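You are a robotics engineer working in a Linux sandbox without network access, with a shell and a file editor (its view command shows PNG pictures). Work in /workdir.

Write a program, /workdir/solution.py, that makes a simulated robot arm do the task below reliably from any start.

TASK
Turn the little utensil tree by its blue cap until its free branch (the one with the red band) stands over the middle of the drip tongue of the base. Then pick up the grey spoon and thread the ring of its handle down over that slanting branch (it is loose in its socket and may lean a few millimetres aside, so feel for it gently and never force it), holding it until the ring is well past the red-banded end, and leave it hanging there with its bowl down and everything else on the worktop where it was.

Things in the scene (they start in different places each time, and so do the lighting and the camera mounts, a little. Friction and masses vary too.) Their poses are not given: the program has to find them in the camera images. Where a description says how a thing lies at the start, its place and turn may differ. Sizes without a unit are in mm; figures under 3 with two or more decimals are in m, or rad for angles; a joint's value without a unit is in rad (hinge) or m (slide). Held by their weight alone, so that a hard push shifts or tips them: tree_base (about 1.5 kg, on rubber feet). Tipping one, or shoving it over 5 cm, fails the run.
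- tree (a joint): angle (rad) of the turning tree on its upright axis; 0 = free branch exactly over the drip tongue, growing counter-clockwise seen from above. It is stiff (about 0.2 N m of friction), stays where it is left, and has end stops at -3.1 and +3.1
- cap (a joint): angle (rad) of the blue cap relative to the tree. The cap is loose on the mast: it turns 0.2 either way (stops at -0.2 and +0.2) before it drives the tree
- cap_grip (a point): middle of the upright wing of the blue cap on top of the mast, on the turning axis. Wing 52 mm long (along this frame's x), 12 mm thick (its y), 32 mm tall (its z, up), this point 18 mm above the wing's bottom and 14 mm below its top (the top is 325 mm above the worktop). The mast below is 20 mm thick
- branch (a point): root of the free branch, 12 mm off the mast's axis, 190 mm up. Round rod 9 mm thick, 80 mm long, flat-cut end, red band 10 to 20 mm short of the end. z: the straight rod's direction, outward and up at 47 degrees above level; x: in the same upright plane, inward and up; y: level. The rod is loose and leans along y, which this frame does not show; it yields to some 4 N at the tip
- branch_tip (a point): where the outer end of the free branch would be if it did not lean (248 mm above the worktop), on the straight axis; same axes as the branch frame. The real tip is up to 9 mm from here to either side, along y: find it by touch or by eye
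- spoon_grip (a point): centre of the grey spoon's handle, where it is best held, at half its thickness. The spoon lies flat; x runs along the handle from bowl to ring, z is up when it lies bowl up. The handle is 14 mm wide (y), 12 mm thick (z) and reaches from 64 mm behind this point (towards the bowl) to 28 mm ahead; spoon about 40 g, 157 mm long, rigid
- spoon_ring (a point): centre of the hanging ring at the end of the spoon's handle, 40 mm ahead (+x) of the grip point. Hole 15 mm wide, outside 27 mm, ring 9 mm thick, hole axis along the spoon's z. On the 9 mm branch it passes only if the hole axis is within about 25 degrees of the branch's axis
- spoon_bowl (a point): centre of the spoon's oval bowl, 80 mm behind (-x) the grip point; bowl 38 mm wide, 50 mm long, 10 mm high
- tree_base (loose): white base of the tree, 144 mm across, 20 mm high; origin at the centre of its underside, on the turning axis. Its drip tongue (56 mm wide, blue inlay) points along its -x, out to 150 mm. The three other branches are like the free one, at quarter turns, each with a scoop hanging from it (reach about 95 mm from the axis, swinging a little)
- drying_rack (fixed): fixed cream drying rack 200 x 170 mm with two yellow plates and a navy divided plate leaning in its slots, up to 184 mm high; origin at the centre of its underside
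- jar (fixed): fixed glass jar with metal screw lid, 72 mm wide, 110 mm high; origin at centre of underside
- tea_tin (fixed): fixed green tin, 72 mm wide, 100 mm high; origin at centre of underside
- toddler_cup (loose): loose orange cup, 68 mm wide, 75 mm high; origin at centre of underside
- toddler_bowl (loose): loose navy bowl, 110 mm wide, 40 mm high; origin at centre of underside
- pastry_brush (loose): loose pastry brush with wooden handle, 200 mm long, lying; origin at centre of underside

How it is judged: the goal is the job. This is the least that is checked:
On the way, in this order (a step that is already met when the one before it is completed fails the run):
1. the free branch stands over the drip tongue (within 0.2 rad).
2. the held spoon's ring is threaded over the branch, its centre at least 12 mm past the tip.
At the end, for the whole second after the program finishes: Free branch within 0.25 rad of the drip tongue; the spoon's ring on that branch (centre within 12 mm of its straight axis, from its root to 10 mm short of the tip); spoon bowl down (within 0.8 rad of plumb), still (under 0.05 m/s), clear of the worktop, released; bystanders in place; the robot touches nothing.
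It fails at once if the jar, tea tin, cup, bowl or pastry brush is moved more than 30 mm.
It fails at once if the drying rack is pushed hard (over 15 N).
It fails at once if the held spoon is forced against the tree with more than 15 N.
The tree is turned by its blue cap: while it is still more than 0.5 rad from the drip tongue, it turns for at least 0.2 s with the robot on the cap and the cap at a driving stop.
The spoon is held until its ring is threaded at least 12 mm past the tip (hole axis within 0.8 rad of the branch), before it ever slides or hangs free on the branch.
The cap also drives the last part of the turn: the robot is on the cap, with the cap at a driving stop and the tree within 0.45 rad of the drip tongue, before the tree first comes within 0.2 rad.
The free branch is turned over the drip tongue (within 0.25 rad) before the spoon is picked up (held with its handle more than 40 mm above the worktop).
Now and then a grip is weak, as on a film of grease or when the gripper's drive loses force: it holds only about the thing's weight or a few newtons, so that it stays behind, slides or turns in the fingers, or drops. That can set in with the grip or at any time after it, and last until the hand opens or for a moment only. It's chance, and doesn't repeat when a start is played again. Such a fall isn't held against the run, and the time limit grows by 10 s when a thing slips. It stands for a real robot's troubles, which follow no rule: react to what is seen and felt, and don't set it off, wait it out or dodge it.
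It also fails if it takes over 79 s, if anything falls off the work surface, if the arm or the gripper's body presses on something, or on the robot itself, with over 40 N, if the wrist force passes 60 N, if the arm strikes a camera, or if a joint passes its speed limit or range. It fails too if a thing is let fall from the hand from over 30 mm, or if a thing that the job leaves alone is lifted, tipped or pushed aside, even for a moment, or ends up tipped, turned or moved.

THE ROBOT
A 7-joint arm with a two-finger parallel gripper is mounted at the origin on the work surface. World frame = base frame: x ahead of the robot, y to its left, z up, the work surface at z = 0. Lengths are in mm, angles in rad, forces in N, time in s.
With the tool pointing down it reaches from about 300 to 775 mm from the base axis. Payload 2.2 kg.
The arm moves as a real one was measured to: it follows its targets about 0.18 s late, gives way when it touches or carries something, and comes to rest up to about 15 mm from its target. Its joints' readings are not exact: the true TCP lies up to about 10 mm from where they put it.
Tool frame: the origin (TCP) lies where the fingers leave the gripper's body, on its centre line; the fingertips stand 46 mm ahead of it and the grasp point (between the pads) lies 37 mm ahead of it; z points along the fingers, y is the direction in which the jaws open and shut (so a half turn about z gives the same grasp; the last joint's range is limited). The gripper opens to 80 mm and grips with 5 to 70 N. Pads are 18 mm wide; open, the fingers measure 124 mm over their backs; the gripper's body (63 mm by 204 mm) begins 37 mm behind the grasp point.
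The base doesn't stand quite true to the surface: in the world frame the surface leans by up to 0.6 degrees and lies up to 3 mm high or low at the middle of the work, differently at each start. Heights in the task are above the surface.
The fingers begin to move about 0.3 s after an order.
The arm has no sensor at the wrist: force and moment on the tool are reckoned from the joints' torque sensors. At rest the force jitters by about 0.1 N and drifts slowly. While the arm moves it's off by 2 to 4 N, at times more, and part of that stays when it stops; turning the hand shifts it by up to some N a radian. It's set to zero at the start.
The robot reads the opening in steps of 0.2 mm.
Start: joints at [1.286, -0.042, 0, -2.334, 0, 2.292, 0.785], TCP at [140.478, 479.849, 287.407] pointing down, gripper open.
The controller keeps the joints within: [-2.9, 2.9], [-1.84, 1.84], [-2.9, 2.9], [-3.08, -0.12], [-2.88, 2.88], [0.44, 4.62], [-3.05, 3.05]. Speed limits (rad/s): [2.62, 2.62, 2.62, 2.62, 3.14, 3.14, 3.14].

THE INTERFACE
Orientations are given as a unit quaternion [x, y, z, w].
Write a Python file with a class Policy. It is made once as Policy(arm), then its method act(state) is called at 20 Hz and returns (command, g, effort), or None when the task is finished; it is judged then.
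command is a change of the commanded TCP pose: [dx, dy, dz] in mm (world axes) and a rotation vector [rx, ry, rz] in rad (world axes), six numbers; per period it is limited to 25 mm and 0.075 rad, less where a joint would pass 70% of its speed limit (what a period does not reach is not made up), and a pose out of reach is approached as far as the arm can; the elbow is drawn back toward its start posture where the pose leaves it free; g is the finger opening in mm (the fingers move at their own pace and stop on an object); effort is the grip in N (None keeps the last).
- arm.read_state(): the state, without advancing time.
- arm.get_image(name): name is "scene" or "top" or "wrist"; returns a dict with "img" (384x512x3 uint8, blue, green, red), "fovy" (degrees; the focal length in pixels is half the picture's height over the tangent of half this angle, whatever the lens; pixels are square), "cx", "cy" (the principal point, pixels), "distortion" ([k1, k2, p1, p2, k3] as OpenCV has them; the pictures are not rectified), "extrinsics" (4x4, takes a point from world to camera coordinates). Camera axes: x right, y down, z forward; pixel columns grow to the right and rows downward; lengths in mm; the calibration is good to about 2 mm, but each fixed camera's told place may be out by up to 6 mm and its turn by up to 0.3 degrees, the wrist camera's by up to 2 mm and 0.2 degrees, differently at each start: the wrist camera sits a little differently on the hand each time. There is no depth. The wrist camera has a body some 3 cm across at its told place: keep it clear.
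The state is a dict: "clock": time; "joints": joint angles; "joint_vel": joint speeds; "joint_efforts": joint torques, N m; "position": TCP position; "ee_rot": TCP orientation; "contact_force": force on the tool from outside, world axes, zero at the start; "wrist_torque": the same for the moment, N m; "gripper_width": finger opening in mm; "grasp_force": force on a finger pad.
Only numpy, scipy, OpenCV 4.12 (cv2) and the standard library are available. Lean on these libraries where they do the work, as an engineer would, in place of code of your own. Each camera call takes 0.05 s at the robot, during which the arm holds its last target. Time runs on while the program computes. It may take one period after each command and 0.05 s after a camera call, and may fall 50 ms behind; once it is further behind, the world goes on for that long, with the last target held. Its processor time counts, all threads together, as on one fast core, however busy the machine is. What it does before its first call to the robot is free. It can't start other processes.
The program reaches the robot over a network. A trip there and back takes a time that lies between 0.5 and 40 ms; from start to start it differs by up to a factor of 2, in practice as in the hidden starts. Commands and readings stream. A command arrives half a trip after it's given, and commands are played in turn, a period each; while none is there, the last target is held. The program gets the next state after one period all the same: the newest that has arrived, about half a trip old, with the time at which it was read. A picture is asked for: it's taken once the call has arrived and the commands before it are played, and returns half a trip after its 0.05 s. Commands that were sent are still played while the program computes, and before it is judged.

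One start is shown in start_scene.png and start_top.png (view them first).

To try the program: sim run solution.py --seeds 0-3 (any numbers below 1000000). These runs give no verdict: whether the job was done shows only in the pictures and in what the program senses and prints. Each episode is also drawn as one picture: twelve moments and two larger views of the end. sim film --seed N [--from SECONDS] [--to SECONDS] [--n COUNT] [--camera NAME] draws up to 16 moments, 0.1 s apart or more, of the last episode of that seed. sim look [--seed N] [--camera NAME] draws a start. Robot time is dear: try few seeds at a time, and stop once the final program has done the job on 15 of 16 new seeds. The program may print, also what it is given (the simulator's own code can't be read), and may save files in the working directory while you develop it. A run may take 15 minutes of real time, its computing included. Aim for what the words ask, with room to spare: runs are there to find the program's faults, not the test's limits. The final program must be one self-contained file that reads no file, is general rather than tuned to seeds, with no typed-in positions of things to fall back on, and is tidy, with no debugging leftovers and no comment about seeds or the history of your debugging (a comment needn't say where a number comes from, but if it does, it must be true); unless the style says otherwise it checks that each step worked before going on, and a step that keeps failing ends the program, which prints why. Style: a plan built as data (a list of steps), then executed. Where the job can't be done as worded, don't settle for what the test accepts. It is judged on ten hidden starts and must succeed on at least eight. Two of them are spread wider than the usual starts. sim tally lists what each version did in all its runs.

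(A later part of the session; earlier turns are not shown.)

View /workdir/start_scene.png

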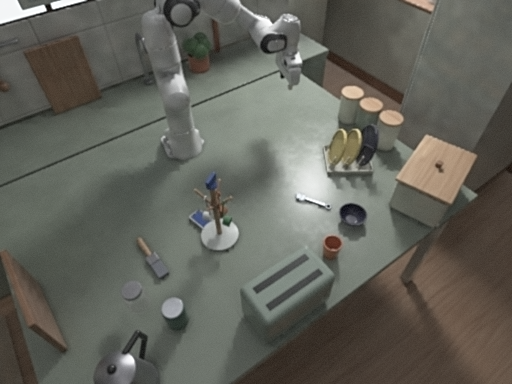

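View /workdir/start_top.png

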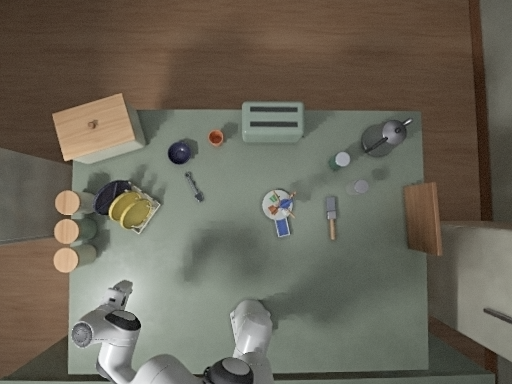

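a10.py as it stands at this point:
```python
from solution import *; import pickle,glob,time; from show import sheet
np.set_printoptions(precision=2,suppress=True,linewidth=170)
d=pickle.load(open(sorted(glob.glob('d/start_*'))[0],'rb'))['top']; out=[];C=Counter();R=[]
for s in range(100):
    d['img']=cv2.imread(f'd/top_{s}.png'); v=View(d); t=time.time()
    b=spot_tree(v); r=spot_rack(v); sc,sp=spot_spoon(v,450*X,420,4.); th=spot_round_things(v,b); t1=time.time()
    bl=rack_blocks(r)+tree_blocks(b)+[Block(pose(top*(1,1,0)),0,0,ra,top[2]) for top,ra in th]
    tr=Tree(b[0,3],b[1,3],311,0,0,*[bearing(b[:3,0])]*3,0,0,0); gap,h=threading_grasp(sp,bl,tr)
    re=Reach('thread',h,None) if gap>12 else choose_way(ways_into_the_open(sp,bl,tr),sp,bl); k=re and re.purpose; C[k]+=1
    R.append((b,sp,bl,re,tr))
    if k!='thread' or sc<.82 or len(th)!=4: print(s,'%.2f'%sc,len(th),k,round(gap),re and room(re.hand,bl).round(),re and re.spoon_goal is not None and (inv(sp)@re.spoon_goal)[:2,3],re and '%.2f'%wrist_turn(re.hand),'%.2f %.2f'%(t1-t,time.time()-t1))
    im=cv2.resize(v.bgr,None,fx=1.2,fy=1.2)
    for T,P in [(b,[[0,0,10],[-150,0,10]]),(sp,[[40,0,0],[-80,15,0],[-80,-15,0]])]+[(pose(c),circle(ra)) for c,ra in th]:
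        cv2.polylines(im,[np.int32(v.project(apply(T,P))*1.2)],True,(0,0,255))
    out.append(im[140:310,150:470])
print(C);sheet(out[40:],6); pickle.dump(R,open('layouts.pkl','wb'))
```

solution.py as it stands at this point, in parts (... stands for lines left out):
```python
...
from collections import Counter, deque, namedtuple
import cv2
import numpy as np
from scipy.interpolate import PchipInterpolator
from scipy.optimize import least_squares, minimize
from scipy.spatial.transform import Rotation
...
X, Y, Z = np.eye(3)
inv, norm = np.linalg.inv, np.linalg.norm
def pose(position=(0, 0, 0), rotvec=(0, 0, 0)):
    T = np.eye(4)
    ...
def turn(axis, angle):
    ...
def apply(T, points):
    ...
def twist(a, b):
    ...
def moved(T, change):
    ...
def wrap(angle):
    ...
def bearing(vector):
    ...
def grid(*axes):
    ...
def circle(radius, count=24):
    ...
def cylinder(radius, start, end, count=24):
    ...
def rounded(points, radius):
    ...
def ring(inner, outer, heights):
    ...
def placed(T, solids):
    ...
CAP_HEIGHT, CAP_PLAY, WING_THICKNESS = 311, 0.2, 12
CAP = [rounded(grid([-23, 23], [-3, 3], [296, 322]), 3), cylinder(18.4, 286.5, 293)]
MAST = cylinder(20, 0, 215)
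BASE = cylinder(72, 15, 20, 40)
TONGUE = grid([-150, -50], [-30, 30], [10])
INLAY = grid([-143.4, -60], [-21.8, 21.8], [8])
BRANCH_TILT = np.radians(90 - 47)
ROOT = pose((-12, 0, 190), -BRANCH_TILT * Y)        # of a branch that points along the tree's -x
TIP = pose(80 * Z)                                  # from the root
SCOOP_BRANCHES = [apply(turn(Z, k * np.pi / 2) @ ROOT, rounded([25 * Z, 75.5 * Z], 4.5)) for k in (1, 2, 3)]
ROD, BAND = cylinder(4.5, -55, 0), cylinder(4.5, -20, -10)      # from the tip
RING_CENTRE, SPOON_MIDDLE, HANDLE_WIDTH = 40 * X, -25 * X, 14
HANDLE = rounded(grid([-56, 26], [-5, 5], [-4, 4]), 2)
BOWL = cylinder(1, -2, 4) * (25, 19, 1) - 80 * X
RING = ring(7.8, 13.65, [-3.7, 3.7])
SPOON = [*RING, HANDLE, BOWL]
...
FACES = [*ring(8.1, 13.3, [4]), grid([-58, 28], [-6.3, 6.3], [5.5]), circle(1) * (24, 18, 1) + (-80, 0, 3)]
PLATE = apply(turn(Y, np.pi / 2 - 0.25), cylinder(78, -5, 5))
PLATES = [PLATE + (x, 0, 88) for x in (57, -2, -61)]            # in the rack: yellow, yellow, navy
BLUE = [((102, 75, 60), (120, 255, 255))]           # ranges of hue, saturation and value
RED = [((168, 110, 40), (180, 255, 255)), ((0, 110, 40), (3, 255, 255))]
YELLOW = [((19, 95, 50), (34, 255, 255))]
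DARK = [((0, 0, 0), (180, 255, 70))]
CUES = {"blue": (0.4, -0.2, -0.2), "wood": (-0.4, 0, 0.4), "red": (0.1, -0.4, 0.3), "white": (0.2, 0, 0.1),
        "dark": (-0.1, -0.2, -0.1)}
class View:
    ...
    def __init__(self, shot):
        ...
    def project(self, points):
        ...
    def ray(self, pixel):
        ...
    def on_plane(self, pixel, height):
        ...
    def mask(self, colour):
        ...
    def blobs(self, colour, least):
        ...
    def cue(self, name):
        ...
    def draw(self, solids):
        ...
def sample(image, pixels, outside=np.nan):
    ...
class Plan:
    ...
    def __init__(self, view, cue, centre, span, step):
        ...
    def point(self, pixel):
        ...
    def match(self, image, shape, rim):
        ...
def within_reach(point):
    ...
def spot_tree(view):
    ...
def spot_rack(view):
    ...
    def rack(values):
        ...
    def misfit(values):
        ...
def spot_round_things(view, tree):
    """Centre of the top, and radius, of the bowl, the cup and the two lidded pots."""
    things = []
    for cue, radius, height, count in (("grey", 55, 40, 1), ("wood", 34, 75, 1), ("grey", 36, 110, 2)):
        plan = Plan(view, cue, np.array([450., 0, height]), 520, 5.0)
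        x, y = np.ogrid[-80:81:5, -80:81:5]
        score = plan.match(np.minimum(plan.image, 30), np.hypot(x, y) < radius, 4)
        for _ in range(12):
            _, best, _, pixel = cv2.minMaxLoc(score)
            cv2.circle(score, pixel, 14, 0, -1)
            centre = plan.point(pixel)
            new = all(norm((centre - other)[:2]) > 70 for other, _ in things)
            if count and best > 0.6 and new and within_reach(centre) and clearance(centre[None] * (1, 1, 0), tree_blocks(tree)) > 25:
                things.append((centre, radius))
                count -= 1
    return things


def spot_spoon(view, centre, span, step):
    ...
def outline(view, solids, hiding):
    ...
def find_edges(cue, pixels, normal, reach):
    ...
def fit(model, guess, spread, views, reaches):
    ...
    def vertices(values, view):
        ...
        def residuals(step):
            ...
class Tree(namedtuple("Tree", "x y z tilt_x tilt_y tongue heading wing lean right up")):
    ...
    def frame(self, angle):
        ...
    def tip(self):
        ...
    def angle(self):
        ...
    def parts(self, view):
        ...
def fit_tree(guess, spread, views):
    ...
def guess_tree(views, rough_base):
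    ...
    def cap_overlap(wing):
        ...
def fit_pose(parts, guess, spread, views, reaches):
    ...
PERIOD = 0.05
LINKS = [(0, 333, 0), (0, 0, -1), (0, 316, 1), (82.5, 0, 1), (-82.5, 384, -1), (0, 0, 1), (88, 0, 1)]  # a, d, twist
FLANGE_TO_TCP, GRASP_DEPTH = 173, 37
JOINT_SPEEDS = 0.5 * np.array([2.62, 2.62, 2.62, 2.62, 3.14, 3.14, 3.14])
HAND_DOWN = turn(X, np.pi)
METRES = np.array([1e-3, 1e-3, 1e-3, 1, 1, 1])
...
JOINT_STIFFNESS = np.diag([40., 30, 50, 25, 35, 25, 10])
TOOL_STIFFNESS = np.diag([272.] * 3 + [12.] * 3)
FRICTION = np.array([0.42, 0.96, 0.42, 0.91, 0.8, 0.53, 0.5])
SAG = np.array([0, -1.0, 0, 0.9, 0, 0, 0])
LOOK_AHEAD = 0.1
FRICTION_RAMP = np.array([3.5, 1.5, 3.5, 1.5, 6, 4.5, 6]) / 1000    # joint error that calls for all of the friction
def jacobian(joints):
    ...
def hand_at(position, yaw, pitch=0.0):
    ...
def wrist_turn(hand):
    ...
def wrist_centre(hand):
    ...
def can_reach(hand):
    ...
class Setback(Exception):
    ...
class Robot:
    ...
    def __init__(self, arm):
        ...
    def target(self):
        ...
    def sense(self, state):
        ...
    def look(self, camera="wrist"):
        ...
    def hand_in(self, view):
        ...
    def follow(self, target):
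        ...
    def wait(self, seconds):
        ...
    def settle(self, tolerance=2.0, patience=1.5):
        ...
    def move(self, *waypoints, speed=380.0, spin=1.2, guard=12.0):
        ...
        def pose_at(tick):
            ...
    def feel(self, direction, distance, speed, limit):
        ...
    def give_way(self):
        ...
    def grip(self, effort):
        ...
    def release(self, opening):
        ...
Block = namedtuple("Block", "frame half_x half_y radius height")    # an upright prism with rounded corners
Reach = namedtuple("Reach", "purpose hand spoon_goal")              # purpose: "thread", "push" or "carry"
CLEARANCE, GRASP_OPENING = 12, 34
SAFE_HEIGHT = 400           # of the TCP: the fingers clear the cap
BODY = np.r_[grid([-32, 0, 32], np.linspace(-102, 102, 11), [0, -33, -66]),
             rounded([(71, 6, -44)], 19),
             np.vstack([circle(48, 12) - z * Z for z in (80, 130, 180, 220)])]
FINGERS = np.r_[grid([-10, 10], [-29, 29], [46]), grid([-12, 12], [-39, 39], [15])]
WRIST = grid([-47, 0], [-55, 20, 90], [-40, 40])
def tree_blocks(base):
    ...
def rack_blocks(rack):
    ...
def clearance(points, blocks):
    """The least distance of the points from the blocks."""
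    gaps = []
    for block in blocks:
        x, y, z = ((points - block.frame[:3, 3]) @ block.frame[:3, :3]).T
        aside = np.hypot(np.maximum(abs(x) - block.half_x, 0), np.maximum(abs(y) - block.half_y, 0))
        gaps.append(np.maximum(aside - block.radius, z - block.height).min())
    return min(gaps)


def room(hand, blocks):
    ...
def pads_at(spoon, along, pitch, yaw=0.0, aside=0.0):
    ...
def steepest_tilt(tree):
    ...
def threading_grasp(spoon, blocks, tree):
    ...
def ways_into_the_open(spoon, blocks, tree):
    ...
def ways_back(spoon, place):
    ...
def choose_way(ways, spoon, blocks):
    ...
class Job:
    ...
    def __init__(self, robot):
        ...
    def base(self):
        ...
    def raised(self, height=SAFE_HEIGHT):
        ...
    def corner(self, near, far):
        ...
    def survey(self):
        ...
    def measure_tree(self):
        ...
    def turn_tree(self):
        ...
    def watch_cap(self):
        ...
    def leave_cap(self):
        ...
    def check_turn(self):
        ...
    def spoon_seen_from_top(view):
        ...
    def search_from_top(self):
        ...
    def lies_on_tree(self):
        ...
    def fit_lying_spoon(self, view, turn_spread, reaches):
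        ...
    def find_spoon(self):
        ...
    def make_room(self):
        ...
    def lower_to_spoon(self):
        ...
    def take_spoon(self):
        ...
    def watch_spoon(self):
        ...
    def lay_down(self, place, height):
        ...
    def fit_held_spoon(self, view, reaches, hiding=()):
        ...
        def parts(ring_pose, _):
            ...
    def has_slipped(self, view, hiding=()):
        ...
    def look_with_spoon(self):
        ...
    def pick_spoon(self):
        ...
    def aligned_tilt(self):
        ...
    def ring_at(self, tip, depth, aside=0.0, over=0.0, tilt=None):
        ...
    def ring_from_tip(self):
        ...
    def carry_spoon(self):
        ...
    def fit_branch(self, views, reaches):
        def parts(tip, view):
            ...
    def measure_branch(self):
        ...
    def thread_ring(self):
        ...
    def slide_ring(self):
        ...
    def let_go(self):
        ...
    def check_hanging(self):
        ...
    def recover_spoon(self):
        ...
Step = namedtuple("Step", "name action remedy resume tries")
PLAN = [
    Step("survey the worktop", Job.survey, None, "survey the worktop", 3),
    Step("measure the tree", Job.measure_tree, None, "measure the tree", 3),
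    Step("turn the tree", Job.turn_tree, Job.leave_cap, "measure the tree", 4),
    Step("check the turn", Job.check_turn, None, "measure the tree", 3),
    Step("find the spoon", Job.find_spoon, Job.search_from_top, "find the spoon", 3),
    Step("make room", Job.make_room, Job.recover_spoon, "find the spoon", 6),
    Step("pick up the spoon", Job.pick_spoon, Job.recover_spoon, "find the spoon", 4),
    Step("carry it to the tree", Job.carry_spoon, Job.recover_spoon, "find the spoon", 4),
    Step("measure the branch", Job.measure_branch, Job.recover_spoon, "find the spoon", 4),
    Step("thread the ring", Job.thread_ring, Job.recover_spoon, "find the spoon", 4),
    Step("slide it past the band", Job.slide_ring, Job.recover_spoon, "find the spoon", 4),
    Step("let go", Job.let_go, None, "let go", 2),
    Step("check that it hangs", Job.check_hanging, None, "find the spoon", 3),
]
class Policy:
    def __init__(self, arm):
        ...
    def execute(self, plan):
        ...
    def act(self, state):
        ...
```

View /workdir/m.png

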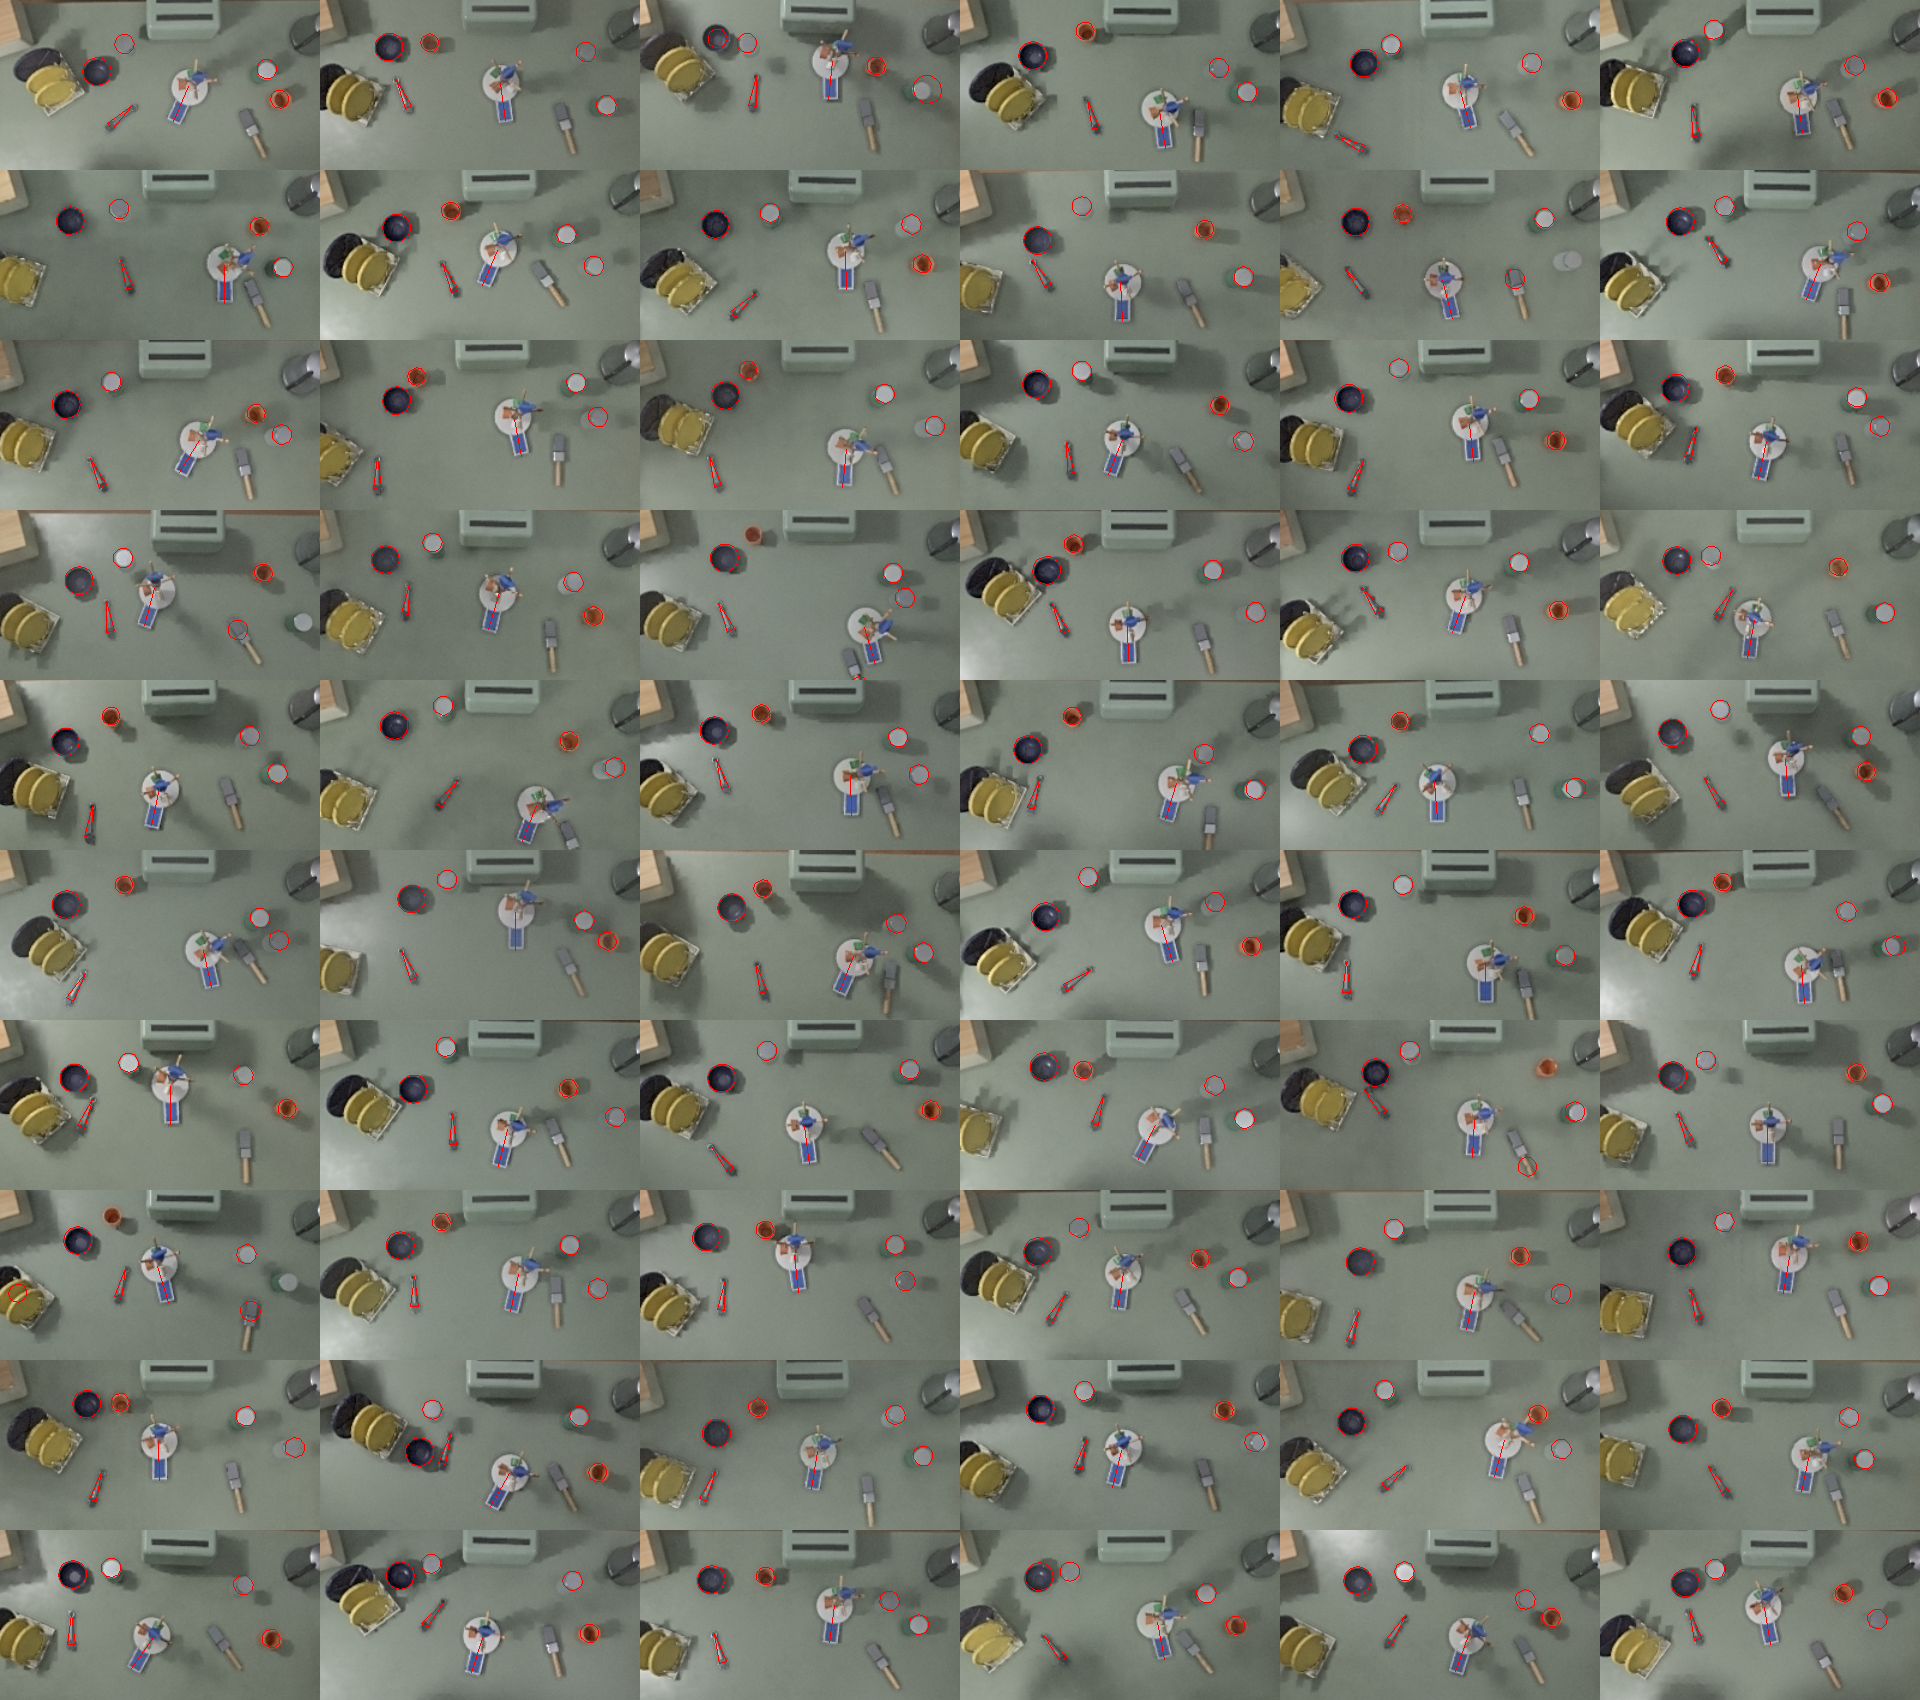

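```bash
cd /workdir; python3 - <<'E'
s=open('solution.py').read()
def rep(a,b):
    global s
    assert s.count(a)==1,(s.count(a),a)
    s=s.replace(a,b)
rep("z - block.height).min())","2.5 * (z - block.height)).min())")
rep('''"""The least distance of the points from the blocks."""''','''"""The least distance of the points from the blocks.  Room overhead counts more, as heights are known best."""''')
rep("new and within_reach(centre) and clearance","new and norm(centre[:2]) < 930 and centre[0] > 250 and clearance")
rep("best > 0.6","best > 0.7")
open('solution.py','w').write(s)
E
OMP_NUM_THREADS=1 python3 a10.py | grep -v "4 push"; python3 - <<'E'
from solution import *; import pickle
R=pickle.load(open('layouts.pkl','rb'))
for s in (32,63,89):
    b,sp,bl,re,tr=R[s]; print(s,[(apply(inv(sp),k.frame[:3,3])[:2].round(),k.radius) for k in bl[3:]])
    for y in (0,50,80,120): print(y,[round(threading_grasp(sp@pose((x,y,0)),bl,tr)[0]) for x in (0,-50,-100,-150)])
    for l in (.45,.6,.75): print([ (room(pads_at(sp,-22,l*f,f*np.pi/2,-23),bl)) for f in (1,-1)])
    print([round(max(-99,room(pads_at(sp,a,l),bl))) for a in (-42,0,12) for l in (-.6,0,.6)])
E
```

```text
8 0.90 4 carry 7 27.0 [ 0. 50.] 1.66 0.55 0.06
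9 0.90 4 carry 9 14.0 [-50.   0.] 0.90 0.56 0.06
11 0.85 4 carry 10 30.0 [  0. -50.] 1.29 0.57 0.07
24 0.86 3 push 0 30.0 [  0. -50.] -0.39 0.56 0.05
28 0.90 4 carry 7 17.0 [-50.  -0.] 1.57 0.56 0.04
32 0.85 4 None -22 None None None 0.53 0.04
33 0.77 4 thread 24 31.0 False 1.36 0.53 0.00
45 0.87 3 thread 24 47.0 False 1.10 0.55 0.00
58 0.86 3 thread 17 17.0 False 0.97 0.67 0.00
63 0.84 4 None -70 None None None 0.58 0.03
68 0.79 4 thread 14 14.0 False 1.69 0.66 0.00
80 0.72 4 carry -5 15.0 [-50.   0.] 0.44 0.56 0.06
82 0.88 4 carry -36 26.0 [-50.  50.] 1.31 0.55 0.06
89 0.87 4 carry 9 3.0 [-150.  -50.] 1.25 0.54 0.02
95 0.86 4 carry -6 25.0 [-50.   0.] 1.74 0.54 0.03
Counter({'thread': 63, 'push': 27, 'carry': 8, None: 2})
32 [(array([-127.,  393.]), 0), (array([ -13., -162.]), 82), (array([ -13., -162.]), 28), (array([-122., -147.]), 0), (array([ 48., 173.]), 55), (array([207.,   9.]), 34), (array([  29., -627.]), 36), (array([ 131., -487.]), 36)]
0 [-22, -22, -4, 24]
50 [-5, 24, 24, 24]
80 [-5, 24, 24, 24]
120 [-5, 24, 24, 24]
[np.float64(43.70559666134737), -inf]
[np.float64(38.73743072768514), -inf]
[np.float64(35.902893328721774), -inf]
[-17, -22, -22, -22, -20, -99, -22, -21, -99]
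63 [(array([-209.,  333.]), 0), (array([ -18., -133.]), 82), (array([ -18., -133.]), 28), (array([-121., -173.]), 0), (array([ 27., 248.]), 55), (array([ 320., -306.]), 34), (array([104., 125.]), 36), (array([ 249., -533.]), 36)]
0 [-70, -51, -28, 18]
50 [-32, -16, 10, 24]
80 [-3, 4, 24, 24]
120 [-16, 8, 10, 0]
[np.float64(10.862415144277747), -inf]
[np.float64(17.592273240673947), -inf]
[np.float64(17.47951688143506), -inf]
[-46, -50, -51, -51, -48, -49, -51, -51, -43]
89 [(array([ -9., 312.]), 0), (array([ -51., -269.]), 82), (array([ -51., -269.]), 28), (array([-157., -239.]), 0), (array([-60.,  92.]), 55), (array([  34., -583.]), 34), (array([100.,  76.]), 36), (array([ 217., -457.]), 36)]
0 [9, -5, -5, 16]
50 [-26, -41, -11, 16]
80 [-24, -38, -5, 16]
120 [-29, -49, -9, 16]
[np.float64(-9.570071444235396), -inf]
[np.float64(-20.784039811022616), -inf]
[np.float64(-28.369109631213526), -inf]
[-24, -1, 2, -38, 15, -19, -28, 15, -29]
```

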